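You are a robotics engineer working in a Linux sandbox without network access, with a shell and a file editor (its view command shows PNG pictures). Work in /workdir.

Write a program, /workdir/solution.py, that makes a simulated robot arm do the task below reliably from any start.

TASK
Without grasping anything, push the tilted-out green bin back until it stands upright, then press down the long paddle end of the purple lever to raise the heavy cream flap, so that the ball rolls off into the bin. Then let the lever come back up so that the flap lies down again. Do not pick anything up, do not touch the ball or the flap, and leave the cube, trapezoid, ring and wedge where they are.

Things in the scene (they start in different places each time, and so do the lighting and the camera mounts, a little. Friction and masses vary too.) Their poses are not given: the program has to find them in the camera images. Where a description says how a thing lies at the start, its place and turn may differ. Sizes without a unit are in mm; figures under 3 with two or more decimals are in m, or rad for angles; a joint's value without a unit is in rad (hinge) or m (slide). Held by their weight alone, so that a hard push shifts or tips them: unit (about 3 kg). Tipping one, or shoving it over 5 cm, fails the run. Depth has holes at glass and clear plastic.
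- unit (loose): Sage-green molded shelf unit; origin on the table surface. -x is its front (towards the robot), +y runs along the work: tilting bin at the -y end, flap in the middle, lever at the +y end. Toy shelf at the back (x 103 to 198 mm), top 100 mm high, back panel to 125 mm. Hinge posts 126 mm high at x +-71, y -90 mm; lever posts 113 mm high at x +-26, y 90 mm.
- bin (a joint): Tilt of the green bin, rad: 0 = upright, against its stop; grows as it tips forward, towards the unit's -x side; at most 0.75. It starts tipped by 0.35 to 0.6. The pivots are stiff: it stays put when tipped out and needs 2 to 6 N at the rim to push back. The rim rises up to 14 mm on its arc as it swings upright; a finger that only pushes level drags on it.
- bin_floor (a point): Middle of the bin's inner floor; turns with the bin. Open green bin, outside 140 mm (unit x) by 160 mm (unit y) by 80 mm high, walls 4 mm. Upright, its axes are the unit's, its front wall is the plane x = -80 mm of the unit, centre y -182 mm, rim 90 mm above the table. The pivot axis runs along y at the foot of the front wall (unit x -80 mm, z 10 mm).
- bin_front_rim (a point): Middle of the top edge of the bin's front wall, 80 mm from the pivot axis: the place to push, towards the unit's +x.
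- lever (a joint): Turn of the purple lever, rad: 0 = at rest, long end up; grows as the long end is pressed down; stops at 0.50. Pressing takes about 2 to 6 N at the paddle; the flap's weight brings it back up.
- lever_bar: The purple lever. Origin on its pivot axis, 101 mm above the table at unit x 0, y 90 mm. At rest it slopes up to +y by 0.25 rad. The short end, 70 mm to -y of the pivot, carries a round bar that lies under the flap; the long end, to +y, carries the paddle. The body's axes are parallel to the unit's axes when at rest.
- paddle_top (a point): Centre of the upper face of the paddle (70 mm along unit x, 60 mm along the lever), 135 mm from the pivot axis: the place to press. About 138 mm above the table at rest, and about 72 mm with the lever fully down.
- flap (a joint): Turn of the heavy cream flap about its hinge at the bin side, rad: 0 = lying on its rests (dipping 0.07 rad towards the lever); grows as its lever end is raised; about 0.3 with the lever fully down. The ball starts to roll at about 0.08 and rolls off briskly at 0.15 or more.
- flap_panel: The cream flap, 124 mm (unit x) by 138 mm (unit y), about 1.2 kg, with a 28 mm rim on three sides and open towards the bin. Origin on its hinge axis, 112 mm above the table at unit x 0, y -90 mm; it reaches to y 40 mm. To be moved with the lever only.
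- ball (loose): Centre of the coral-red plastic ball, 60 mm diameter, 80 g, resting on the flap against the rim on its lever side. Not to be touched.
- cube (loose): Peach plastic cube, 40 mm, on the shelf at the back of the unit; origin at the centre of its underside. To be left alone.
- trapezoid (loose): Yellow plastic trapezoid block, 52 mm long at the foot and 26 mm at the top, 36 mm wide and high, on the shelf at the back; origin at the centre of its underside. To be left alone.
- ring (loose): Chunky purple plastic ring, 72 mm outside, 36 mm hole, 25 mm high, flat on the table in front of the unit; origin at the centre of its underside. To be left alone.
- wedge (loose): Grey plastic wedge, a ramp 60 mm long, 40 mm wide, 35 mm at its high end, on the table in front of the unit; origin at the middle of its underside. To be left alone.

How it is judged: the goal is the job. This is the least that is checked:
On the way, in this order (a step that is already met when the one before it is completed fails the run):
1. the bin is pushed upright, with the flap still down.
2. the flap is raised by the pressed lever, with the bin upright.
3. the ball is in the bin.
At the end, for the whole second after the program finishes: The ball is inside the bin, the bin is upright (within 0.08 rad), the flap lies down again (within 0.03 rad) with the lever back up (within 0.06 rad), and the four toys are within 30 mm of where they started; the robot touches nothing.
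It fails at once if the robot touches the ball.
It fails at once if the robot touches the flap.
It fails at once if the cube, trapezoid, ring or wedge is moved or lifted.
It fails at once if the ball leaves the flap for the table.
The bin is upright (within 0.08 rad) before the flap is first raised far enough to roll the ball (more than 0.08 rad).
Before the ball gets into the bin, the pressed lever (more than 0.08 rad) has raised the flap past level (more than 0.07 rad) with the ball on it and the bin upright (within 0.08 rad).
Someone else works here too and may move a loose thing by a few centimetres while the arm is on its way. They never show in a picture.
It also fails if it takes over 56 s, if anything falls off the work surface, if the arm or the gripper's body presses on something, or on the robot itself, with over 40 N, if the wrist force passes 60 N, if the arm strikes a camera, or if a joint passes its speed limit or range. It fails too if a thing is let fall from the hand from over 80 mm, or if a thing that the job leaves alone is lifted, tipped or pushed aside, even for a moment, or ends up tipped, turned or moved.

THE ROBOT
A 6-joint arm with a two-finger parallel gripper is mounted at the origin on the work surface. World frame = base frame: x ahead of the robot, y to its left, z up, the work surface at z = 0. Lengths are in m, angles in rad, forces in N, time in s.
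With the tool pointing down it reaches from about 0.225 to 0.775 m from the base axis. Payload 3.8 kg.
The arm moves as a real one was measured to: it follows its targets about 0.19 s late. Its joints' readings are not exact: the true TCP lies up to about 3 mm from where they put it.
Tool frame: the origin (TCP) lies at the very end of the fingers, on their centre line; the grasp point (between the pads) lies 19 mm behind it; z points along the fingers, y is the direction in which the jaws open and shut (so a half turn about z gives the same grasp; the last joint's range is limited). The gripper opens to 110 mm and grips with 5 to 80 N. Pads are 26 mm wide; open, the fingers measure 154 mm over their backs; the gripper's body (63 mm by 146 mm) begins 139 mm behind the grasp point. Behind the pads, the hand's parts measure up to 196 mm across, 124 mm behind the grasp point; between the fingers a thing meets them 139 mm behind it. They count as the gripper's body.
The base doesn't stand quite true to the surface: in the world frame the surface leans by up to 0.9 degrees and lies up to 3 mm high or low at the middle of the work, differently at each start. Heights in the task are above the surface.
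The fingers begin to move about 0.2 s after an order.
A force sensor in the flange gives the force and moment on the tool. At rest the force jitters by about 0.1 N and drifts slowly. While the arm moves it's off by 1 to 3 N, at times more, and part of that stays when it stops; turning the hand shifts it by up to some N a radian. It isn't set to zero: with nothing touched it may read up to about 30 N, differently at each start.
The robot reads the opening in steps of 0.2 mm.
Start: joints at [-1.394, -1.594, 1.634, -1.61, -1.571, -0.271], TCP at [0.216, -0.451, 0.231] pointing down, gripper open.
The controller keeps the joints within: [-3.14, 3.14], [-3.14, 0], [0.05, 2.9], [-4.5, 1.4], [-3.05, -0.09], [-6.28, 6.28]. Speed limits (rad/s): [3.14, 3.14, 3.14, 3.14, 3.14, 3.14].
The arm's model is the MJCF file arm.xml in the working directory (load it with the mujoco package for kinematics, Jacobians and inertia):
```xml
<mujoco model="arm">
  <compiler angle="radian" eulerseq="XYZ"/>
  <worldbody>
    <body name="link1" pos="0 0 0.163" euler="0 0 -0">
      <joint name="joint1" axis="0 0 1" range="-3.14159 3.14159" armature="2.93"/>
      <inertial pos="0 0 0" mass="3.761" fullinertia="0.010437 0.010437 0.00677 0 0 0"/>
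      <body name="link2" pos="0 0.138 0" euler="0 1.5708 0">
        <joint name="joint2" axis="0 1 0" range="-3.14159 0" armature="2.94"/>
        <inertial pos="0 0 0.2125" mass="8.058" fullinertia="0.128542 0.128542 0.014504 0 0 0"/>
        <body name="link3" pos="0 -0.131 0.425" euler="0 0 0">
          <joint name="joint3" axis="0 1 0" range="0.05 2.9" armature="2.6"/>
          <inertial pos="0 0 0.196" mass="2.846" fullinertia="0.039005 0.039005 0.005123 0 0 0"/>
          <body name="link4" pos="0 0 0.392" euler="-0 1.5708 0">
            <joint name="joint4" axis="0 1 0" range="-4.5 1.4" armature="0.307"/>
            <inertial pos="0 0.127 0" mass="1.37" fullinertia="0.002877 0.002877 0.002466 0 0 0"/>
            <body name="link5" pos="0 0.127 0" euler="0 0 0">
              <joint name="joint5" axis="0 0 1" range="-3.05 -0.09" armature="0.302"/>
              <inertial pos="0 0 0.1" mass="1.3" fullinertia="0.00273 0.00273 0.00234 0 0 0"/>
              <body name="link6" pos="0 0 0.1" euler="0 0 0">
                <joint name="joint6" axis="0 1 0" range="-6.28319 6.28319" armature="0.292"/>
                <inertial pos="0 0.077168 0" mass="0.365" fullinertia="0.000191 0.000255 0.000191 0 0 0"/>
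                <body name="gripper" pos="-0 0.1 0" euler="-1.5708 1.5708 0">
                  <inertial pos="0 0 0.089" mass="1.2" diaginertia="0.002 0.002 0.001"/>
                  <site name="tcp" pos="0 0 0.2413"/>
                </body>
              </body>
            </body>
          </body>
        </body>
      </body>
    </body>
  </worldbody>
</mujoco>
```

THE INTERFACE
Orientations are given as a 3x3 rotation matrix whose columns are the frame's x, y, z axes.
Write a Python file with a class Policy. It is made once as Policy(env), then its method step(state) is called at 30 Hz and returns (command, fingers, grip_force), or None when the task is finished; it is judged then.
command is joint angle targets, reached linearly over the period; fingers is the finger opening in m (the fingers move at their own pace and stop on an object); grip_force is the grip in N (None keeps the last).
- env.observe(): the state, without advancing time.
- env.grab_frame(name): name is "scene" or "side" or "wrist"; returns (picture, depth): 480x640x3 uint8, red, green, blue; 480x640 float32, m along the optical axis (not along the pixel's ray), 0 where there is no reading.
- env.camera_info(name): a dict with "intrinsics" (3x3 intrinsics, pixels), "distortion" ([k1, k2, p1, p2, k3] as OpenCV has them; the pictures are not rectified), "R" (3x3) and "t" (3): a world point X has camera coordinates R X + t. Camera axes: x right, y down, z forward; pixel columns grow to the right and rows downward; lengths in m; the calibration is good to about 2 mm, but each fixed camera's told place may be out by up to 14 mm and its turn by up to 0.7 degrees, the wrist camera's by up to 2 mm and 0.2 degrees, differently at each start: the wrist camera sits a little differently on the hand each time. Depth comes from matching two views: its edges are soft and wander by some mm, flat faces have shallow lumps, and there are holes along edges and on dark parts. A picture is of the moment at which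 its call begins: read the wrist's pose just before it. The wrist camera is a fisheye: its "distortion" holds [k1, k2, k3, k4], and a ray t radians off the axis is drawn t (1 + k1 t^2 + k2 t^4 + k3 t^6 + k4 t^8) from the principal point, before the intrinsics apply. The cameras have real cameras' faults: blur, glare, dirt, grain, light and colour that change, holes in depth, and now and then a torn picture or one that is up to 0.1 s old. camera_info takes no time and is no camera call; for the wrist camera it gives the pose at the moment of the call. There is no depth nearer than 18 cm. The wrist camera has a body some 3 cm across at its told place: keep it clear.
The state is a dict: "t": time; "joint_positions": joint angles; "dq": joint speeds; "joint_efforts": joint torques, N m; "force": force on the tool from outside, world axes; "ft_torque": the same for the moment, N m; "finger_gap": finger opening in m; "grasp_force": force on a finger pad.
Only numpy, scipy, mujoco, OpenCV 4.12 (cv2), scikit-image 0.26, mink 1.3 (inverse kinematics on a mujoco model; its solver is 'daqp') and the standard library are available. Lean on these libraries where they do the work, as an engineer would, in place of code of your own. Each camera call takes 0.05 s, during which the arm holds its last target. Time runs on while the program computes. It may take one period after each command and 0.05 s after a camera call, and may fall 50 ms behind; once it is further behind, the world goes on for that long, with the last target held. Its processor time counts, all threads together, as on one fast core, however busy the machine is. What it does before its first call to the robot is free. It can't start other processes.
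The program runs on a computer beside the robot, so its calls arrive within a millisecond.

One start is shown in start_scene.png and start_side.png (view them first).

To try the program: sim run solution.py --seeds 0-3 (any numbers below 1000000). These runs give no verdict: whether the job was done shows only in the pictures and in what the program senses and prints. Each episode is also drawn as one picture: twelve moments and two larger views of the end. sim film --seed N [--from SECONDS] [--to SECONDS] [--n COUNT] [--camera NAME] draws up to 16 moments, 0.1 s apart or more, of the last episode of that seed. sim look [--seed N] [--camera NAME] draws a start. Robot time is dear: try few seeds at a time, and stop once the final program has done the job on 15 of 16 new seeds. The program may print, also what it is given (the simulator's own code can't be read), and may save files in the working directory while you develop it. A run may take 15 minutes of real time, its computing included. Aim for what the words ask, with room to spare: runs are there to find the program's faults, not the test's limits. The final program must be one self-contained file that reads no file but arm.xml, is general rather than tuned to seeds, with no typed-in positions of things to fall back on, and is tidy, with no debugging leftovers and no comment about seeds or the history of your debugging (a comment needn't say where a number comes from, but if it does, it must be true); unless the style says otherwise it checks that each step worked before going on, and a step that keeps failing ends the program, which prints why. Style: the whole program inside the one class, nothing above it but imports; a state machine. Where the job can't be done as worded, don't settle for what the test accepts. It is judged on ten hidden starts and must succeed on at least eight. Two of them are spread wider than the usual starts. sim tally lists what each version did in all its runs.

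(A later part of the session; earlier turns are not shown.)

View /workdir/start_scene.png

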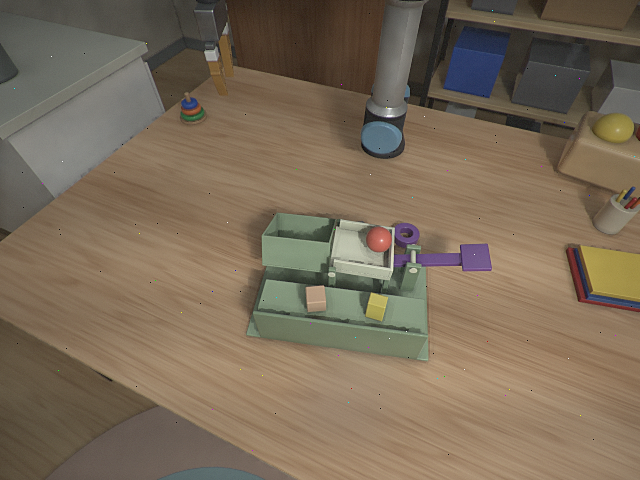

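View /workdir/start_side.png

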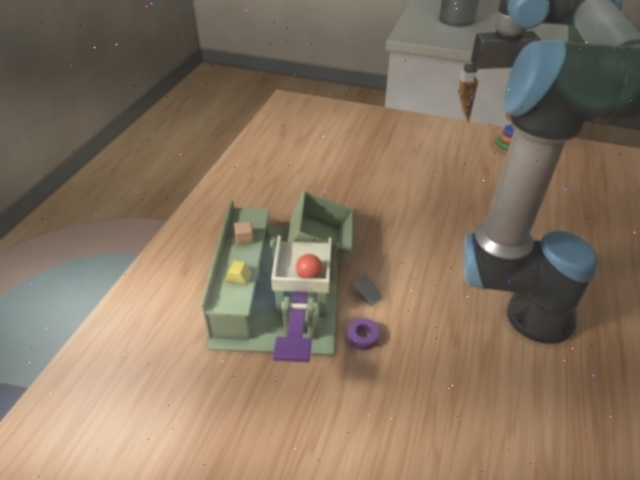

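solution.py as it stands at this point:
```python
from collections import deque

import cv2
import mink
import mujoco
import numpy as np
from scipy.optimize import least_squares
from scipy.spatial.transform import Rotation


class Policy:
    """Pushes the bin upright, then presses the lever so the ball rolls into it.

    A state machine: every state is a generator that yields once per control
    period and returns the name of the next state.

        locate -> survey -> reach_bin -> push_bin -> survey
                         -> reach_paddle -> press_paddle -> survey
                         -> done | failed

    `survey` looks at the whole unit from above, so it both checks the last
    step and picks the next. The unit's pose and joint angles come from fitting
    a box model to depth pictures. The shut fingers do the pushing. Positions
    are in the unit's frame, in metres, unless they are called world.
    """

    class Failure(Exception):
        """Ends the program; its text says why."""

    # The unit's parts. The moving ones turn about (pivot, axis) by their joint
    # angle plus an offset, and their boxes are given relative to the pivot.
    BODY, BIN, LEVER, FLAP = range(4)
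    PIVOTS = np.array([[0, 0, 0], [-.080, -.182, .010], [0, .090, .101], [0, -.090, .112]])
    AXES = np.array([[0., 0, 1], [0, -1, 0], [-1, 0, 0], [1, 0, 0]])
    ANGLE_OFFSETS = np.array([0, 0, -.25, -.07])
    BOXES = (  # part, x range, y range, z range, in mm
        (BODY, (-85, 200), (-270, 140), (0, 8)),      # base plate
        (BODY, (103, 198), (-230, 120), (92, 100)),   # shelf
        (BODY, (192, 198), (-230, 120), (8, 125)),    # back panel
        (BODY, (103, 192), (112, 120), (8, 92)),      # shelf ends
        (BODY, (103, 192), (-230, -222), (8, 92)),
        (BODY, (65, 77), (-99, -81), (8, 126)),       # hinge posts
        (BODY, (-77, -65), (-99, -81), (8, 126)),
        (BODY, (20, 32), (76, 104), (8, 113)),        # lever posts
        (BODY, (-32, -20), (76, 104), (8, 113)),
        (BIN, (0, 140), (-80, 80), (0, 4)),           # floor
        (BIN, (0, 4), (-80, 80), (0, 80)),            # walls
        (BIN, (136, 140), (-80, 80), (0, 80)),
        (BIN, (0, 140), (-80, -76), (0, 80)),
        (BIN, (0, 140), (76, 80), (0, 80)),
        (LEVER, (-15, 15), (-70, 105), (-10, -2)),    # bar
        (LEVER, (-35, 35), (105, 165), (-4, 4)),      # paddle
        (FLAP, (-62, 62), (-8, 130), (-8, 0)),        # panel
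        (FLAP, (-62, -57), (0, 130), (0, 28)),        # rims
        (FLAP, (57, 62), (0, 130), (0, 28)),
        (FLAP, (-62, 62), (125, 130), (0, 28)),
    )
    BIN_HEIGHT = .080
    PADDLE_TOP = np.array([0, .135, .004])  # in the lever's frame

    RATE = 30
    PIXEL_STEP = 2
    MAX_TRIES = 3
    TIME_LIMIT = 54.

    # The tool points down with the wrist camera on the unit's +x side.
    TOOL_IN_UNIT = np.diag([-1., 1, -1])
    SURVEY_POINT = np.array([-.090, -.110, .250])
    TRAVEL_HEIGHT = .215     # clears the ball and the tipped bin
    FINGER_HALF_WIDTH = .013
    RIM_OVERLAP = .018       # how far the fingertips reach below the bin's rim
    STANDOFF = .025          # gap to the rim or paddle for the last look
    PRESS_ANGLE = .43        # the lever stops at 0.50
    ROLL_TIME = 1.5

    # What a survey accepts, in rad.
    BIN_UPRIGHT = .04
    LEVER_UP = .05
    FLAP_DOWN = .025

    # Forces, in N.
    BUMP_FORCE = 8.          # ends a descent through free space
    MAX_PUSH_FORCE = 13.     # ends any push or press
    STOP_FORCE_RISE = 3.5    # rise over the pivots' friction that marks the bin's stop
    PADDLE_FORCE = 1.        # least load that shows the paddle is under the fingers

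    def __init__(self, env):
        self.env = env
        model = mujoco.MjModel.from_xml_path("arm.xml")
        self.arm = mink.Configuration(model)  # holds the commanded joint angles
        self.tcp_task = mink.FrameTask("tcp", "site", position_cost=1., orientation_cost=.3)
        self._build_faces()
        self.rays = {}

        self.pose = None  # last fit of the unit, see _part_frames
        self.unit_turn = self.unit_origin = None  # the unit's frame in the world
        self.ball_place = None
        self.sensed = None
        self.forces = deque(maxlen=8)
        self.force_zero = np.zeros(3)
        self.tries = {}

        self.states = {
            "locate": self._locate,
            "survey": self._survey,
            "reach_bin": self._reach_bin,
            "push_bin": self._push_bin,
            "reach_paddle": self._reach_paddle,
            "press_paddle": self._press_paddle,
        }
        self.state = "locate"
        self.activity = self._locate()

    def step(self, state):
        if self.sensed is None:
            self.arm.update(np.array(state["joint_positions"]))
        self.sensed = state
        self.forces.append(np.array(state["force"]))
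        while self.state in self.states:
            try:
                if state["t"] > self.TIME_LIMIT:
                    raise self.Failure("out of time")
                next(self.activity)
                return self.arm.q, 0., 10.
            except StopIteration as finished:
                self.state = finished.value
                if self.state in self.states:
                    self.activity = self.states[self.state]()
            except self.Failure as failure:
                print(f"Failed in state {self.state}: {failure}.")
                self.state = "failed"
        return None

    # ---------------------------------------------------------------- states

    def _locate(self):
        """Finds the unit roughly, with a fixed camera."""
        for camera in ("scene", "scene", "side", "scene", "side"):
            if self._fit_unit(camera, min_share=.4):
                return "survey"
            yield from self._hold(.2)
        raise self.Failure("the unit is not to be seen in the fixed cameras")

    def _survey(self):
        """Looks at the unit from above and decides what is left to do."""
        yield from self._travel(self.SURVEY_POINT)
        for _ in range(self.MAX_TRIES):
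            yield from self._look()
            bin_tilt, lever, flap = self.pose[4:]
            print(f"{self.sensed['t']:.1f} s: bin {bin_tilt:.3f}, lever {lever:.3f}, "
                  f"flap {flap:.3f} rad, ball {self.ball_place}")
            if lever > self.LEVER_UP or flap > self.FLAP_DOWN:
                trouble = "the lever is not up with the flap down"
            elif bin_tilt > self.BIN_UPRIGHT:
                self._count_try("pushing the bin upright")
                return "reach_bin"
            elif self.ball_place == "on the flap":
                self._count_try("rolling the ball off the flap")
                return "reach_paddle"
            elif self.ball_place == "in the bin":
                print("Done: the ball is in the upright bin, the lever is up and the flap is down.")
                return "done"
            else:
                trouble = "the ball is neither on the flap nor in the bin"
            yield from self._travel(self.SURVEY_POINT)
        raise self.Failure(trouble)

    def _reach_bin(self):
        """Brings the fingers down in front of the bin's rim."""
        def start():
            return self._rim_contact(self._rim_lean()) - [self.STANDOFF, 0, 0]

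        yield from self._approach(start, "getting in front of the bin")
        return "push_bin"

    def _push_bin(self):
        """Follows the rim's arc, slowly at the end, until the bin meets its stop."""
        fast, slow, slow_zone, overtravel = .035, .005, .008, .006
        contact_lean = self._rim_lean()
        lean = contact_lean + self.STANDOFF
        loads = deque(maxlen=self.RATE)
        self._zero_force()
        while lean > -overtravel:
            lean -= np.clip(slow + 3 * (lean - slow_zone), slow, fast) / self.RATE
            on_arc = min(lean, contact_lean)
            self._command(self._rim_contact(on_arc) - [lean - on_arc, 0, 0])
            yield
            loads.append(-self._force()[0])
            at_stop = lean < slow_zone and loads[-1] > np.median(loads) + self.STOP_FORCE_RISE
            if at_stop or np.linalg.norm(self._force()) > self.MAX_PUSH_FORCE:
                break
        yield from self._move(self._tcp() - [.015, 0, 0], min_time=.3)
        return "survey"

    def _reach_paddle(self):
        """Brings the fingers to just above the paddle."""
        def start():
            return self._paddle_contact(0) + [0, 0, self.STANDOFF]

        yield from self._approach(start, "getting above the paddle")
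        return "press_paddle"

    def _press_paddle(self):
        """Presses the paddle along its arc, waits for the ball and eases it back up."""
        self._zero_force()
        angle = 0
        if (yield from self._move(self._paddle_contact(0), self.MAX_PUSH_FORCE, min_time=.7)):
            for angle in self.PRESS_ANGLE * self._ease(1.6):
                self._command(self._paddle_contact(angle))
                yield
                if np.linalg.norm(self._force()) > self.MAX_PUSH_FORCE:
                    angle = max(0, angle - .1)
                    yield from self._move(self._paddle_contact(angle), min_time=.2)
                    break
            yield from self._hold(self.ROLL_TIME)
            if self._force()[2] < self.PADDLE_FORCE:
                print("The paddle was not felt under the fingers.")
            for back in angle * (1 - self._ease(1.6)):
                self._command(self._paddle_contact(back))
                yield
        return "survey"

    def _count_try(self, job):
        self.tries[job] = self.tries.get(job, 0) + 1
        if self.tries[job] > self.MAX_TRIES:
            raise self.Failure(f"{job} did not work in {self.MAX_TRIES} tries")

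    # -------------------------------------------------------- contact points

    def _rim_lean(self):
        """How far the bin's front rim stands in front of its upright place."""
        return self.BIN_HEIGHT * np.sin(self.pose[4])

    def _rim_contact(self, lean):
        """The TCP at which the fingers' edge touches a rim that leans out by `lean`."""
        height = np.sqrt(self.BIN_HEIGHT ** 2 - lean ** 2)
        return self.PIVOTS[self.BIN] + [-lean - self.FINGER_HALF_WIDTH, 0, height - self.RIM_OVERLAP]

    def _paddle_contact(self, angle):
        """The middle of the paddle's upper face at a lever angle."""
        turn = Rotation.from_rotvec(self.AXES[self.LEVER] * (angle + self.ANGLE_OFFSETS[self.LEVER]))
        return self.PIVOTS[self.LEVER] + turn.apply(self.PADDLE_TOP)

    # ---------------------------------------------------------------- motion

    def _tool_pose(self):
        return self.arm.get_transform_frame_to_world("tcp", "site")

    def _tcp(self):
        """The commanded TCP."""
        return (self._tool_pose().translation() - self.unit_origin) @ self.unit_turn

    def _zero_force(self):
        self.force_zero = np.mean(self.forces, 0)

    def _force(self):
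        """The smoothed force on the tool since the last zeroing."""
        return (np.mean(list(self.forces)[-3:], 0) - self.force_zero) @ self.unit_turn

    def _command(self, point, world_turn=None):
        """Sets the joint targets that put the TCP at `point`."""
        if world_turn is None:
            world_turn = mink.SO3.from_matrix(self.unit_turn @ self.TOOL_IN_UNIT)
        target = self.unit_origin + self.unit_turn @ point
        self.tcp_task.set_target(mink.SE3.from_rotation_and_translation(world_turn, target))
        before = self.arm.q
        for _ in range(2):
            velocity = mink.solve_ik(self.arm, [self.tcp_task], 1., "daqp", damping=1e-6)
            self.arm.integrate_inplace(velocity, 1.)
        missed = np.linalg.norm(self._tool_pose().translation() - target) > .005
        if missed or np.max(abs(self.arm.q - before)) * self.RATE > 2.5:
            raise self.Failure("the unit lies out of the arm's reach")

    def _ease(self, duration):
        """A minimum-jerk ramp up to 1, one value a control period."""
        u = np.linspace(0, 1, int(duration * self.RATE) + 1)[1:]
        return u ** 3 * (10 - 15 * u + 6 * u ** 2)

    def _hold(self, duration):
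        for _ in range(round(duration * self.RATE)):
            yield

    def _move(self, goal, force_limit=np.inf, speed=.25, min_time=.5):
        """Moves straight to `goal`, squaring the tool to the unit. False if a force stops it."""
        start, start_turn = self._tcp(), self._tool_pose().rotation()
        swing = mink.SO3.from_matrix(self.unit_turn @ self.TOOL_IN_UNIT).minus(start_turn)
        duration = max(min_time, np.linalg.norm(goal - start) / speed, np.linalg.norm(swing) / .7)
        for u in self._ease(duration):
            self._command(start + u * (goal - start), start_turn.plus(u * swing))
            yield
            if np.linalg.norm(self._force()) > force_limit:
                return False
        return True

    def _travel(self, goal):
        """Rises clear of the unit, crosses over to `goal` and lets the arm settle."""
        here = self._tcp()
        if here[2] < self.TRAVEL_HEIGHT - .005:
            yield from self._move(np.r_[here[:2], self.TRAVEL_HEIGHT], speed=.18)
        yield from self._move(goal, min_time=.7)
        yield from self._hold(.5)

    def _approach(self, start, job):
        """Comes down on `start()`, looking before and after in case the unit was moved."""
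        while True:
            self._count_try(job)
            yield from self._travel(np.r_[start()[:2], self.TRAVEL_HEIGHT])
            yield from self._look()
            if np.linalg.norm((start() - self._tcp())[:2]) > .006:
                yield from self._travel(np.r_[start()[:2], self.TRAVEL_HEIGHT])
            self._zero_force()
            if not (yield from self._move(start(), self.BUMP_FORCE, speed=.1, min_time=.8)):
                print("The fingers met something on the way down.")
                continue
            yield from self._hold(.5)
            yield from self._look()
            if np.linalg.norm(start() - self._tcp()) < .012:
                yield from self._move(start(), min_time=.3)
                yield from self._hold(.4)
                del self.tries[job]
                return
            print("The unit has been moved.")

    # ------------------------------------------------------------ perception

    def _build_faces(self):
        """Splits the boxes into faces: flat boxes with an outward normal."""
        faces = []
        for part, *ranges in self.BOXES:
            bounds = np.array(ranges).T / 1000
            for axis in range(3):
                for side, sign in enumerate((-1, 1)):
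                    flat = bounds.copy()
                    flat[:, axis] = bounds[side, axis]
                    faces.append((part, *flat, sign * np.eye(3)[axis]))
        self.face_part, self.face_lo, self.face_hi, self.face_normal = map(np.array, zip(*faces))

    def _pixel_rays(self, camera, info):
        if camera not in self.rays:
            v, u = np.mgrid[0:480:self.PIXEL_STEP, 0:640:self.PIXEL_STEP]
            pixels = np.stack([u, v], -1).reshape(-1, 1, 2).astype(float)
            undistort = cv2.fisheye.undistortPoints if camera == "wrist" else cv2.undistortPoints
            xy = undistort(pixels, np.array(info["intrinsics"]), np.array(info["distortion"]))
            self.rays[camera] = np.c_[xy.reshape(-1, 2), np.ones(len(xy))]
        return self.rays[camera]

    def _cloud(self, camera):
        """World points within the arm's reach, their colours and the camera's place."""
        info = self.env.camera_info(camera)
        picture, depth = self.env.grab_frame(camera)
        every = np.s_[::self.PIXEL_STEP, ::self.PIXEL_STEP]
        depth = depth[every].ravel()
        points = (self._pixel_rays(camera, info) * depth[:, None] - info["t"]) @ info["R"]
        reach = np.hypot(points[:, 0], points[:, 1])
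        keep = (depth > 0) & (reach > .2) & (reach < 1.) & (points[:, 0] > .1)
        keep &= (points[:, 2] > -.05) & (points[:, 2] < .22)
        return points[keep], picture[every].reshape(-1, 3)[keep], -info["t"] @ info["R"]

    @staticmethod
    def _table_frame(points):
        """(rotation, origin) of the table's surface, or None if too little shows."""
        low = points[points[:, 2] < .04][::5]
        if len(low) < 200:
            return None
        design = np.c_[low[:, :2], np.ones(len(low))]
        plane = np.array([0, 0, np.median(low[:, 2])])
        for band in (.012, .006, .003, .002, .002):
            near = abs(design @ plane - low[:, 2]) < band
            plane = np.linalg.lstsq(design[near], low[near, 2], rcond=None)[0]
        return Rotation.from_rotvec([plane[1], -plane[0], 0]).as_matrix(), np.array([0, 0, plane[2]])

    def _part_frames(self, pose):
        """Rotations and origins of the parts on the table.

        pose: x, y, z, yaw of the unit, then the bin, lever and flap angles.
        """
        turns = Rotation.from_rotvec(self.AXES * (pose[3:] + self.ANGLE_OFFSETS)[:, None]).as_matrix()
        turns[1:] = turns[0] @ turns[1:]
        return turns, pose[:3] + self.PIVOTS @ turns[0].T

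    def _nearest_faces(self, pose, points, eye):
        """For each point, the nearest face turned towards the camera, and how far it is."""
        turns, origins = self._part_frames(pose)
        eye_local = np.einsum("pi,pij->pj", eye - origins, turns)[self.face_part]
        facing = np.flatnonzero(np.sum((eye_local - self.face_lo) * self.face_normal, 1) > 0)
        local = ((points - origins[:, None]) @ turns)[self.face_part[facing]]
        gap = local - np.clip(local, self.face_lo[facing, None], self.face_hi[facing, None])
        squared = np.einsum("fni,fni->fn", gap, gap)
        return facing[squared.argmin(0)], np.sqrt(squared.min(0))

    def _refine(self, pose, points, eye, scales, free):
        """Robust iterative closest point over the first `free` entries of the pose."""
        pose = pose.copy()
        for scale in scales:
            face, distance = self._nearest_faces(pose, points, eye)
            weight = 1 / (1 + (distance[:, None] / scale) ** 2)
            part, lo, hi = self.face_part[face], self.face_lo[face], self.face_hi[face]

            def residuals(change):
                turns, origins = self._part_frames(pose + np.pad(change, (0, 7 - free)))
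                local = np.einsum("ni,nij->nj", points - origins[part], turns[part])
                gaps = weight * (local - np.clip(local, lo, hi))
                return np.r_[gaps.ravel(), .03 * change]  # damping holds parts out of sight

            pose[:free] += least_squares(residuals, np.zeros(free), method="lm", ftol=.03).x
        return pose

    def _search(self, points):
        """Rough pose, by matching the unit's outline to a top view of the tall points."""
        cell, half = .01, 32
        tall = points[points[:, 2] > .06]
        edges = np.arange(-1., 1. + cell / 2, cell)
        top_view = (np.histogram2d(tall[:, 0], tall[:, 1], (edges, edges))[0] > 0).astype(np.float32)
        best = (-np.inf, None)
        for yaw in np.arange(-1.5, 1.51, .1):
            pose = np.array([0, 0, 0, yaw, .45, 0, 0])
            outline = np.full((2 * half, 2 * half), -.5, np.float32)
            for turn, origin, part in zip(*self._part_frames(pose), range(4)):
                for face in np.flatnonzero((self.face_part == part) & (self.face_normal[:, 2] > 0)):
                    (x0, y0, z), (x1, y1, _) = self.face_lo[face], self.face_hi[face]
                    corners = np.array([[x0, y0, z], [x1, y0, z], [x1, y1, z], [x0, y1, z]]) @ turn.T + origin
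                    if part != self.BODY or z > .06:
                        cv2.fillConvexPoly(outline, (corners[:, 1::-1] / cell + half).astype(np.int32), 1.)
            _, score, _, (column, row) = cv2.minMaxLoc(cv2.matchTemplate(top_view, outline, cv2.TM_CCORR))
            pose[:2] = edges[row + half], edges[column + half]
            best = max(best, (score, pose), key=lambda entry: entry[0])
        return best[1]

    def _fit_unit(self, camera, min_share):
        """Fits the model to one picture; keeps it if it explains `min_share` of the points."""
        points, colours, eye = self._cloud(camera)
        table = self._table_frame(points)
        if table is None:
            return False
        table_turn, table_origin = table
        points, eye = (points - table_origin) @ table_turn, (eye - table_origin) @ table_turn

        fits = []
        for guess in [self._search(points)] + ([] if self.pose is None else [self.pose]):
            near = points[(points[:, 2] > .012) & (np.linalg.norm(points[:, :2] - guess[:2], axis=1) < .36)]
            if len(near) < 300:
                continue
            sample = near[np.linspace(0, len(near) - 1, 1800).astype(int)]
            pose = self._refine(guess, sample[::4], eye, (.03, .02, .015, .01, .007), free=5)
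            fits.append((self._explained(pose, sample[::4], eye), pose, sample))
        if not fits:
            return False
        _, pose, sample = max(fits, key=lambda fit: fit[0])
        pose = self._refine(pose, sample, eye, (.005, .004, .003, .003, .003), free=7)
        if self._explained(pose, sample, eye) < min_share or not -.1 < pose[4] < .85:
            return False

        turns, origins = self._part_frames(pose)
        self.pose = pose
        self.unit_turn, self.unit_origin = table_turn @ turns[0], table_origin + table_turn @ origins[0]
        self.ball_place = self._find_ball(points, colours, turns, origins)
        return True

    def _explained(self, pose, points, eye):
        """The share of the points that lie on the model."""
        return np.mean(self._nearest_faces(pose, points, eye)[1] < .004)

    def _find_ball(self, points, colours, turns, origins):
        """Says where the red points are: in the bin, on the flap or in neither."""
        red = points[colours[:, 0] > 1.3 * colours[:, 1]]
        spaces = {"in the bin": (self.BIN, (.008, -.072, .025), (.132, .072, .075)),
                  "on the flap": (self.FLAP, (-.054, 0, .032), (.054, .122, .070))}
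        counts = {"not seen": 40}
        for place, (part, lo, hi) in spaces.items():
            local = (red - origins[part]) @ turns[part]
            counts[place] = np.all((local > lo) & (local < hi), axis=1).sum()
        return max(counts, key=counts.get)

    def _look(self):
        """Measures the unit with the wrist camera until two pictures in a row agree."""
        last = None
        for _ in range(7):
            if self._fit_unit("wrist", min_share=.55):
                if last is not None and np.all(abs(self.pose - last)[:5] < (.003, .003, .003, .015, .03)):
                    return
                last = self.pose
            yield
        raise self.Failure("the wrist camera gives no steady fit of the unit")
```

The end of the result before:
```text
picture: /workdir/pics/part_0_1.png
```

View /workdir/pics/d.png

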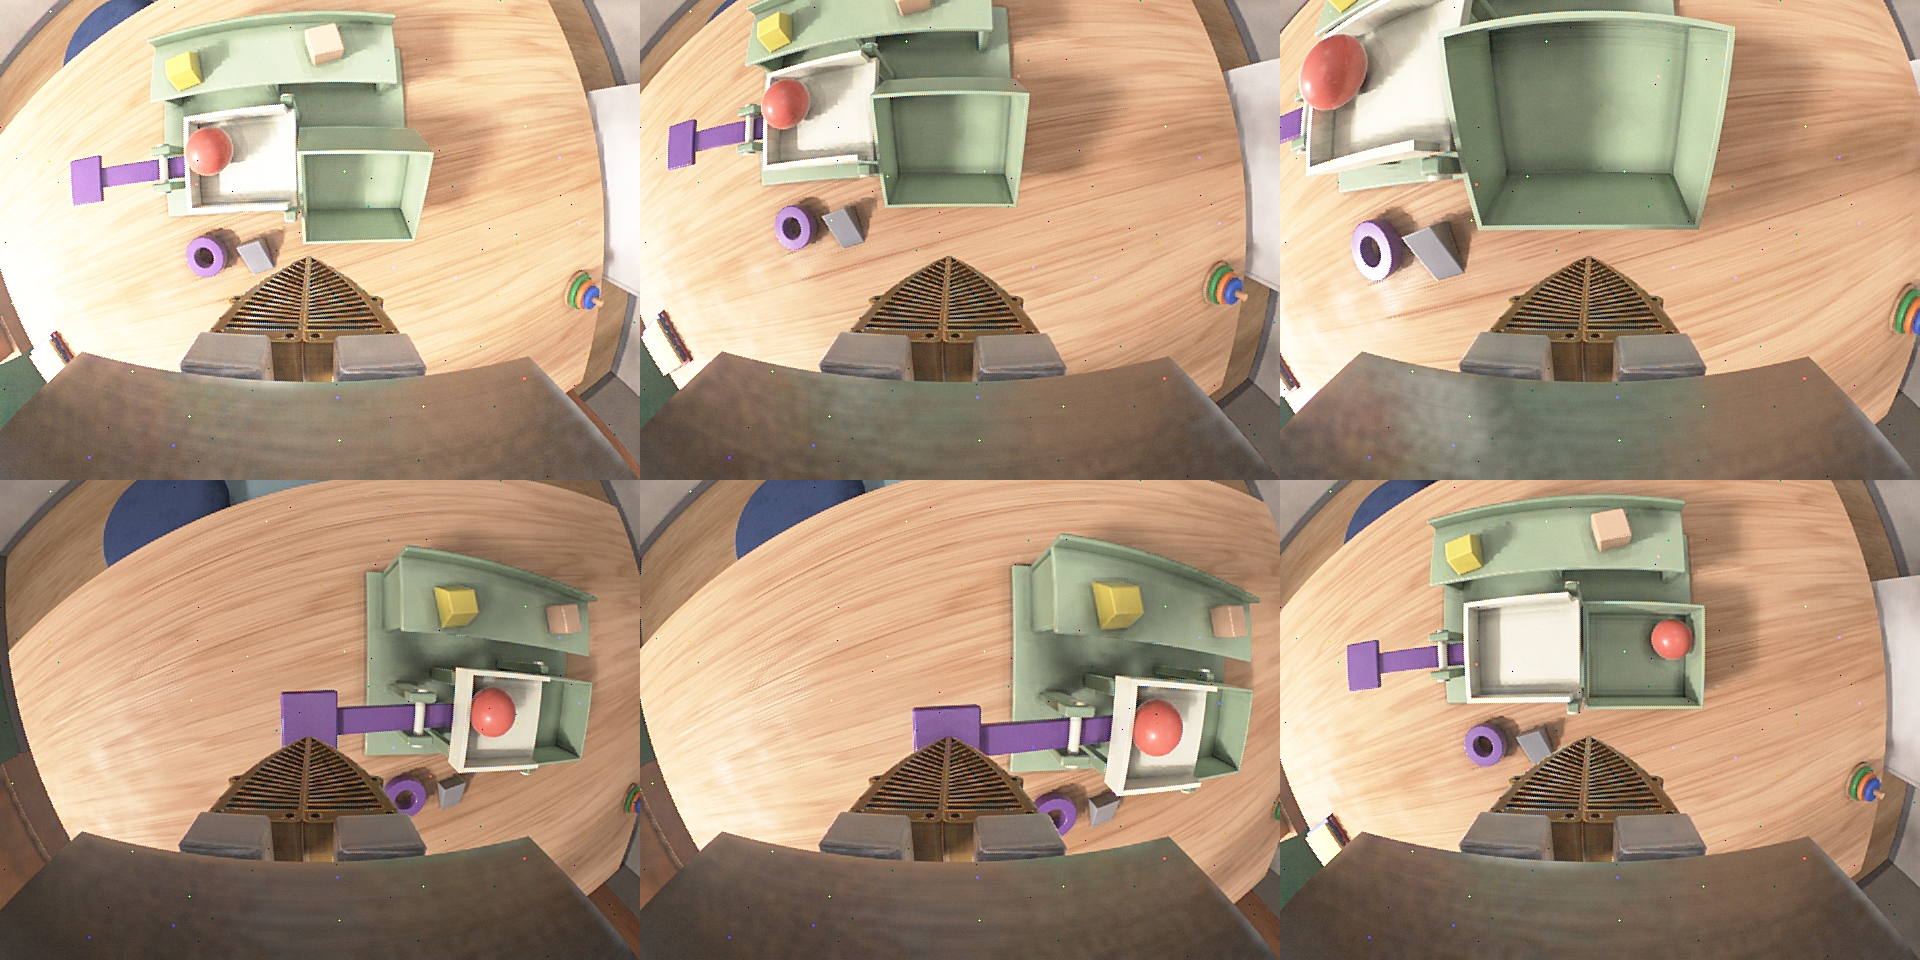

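```bash
cd /workdir; python - <<'E'
s=open('solution.py').read()
s=s.replace('''scales, free):
        """Robust iterative closest point over the first `free` entries of the pose."""''','''scales):
        """Robust iterative closest point, one round for each outlier scale."""''')
s=s.replace("pose + np.pad(change, (0, 7 - free))","pose + change")
s=s.replace("pose[:free] += least_squares(residuals, np.zeros(free),","pose += least_squares(residuals, np.zeros(len(pose)),")
s=s.replace(", free=5)",")").replace(", free=7)",")")
s=s.replace('''ftol=.03).x
''','''ftol=.03).x
            pose[4:] = np.clip(pose[4:], -self.JOINT_SLACK, self.JOINT_STOPS + self.JOINT_SLACK)
''')
s=s.replace("    BOXES = (","    JOINT_STOPS = np.array([.75, .50, .30])  # bin, lever, flap\n    JOINT_SLACK = .02  # how far past its stops a fitted angle may lie\n    BOXES = (")
s=s.replace(" < min_share or not -.1 < pose[4] < .85:"," < min_share:")
open('solution.py','w').write(s)
E
cat > stress.py <<'E'
import pickle,glob,numpy as np,sys
np.set_printoptions(suppress=True,linewidth=200,precision=3)
from solution import Policy
class Env:
    def camera_info(s,n): return s.f[0]
    def grab_frame(s,n): return s.f[1]
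rng=np.random.default_rng(0)
for fn in sorted(glob.glob('data/r*'))[:int(sys.argv[1])]:
    fr=pickle.load(open(fn,'rb'))[2];e=Env();p=Policy(e)
    for i,f in enumerate(fr):
        e.f=f;p._fit_unit(f[2],.4)
        if i%2==0: continue
        ref=p.pose.copy();err=[];nf=0
        for k in range(6):
            a=rng.uniform(0,6.3);p.pose=ref+[.05*np.cos(a),.05*np.sin(a),0,rng.uniform(-.2,.2),0,0,0]
            if k==5: p.pose=None
            try:
                list(p._look());err.append(abs(p.pose-ref))
            except p.Failure: nf+=1
        print(i,ref,np.max(err,0),nf);p.pose=ref
    # lever/flap observability from a wrong start
    p._search=lambda P:ref+[0,0,0,0,.15,.4,.25];p.pose=None;list(p._look());print('wrong joints ->',p.pose[4:])
for k in range(6):
    d=pickle.load(open(f'data/c{k}.pkl','rb'))
    for n in('scene','side'):
        p=Policy(e);e.f=(d[n][0],d[n][1]);ex=[];o=p._explained;p._explained=lambda *a:(ex.append(o(*a)),ex[-1])[1]
        print(n,p._fit_unit(n,0),p.pose,ex[-1])
E
OMP_NUM_THREADS=1 OPENBLAS_NUM_THREADS=1 python stress.py 2
```

View /workdir/pics/part_0_1.png

```text
1 [ 0.591 -0.051 -0.    -0.256  0.508  0.008  0.002] [0.    0.    0.    0.002 0.001 0.001 0.001] 0
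3 [ 0.589 -0.05  -0.    -0.254  0.5    0.013 -0.   ] [0. 0. 0. 0. 0. 0. 0.] 0
5 [ 0.588 -0.05  -0.    -0.248  0.503  0.064 -0.02 ] [0.    0.    0.    0.    0.    0.456 0.   ] 3
7 [ 0.592 -0.052 -0.    -0.257  0.001  0.012  0.001] [0.    0.    0.    0.001 0.002 0.    0.   ] 0
9 [ 0.596 -0.055  0.    -0.263 -0.001  0.01   0.003] [0.    0.    0.    0.    0.001 0.001 0.004] 0
11 [ 0.596 -0.055 -0.    -0.266 -0.002  0.011 -0.003] [0. 0. 0. 0. 0. 0. 0.] 0
13 [ 0.591 -0.052 -0.    -0.254  0.003  0.012  0.001] [0.    0.    0.    0.009 0.448 0.002 0.002] 0
wrong joints -> [0.002 0.009 0.002]
1 [ 0.483 -0.024 -0.     0.269  0.599  0.011  0.002] [0. 0. 0. 0. 0. 0. 0.] 0
3 [ 0.481 -0.023  0.     0.268  0.589  0.011 -0.   ] [0. 0. 0. 0. 0. 0. 0.] 0
5 [ 0.48  -0.023 -0.     0.271  0.589  0.157 -0.02 ] [0.    0.    0.    0.    0.    0.363 0.   ] 4
7 [ 0.483 -0.023 -0.     0.271  0.001  0.01   0.001] [0.    0.    0.    0.001 0.001 0.001 0.001] 0
9 [ 0.489 -0.023 -0.     0.264 -0.     0.01   0.002] [0. 0. 0. 0. 0. 0. 0.] 0
11 [ 0.489 -0.024 -0.     0.262 -0.005  0.011 -0.001] [0. 0. 0. 0. 0. 0. 0.] 0
13 [ 0.483 -0.024 -0.     0.27   0.001  0.009  0.001] [0.    0.    0.    0.    0.002 0.    0.001] 0
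wrong joints -> [0.001 0.009 0.002]
scene True [ 0.579 -0.144 -0.     0.042  0.575  0.021  0.001] 0.6877777777777778
side True [ 0.578 -0.15   0.001  0.036  0.652  0.012  0.034] 0.4572222222222222
scene True [ 0.583 -0.057 -0.    -0.279  0.516  0.008  0.028] 0.6522222222222223
side True [ 0.585 -0.05   0.002 -0.291  0.46   0.045 -0.006] 0.5233333333333333
scene True [ 0.559 -0.112  0.    -0.231  0.49   0.015  0.012] 0.6416666666666667
side True [ 0.581 -0.109  0.    -0.241  0.41   0.029  0.015] 0.4538888888888889
scene True [ 0.493 -0.03  -0.001  0.253  0.63   0.019  0.012] 0.6722222222222223
side True [ 0.482 -0.037  0.     0.217  0.606  0.03   0.047] 0.5072222222222222
scene True [ 0.565  0.03   0.    -0.238  0.536  0.013  0.042] 0.6883333333333334
side True [ 0.571  0.029  0.001 -0.245  0.442  0.028 -0.002] 0.5322222222222223
scene True [ 0.613 -0.092 -0.    -0.119  0.529  0.015  0.   ] 0.6694444444444444
side True [ 0.612 -0.082  0.001 -0.127  0.516  0.026  0.047] 0.48277777777777775
```

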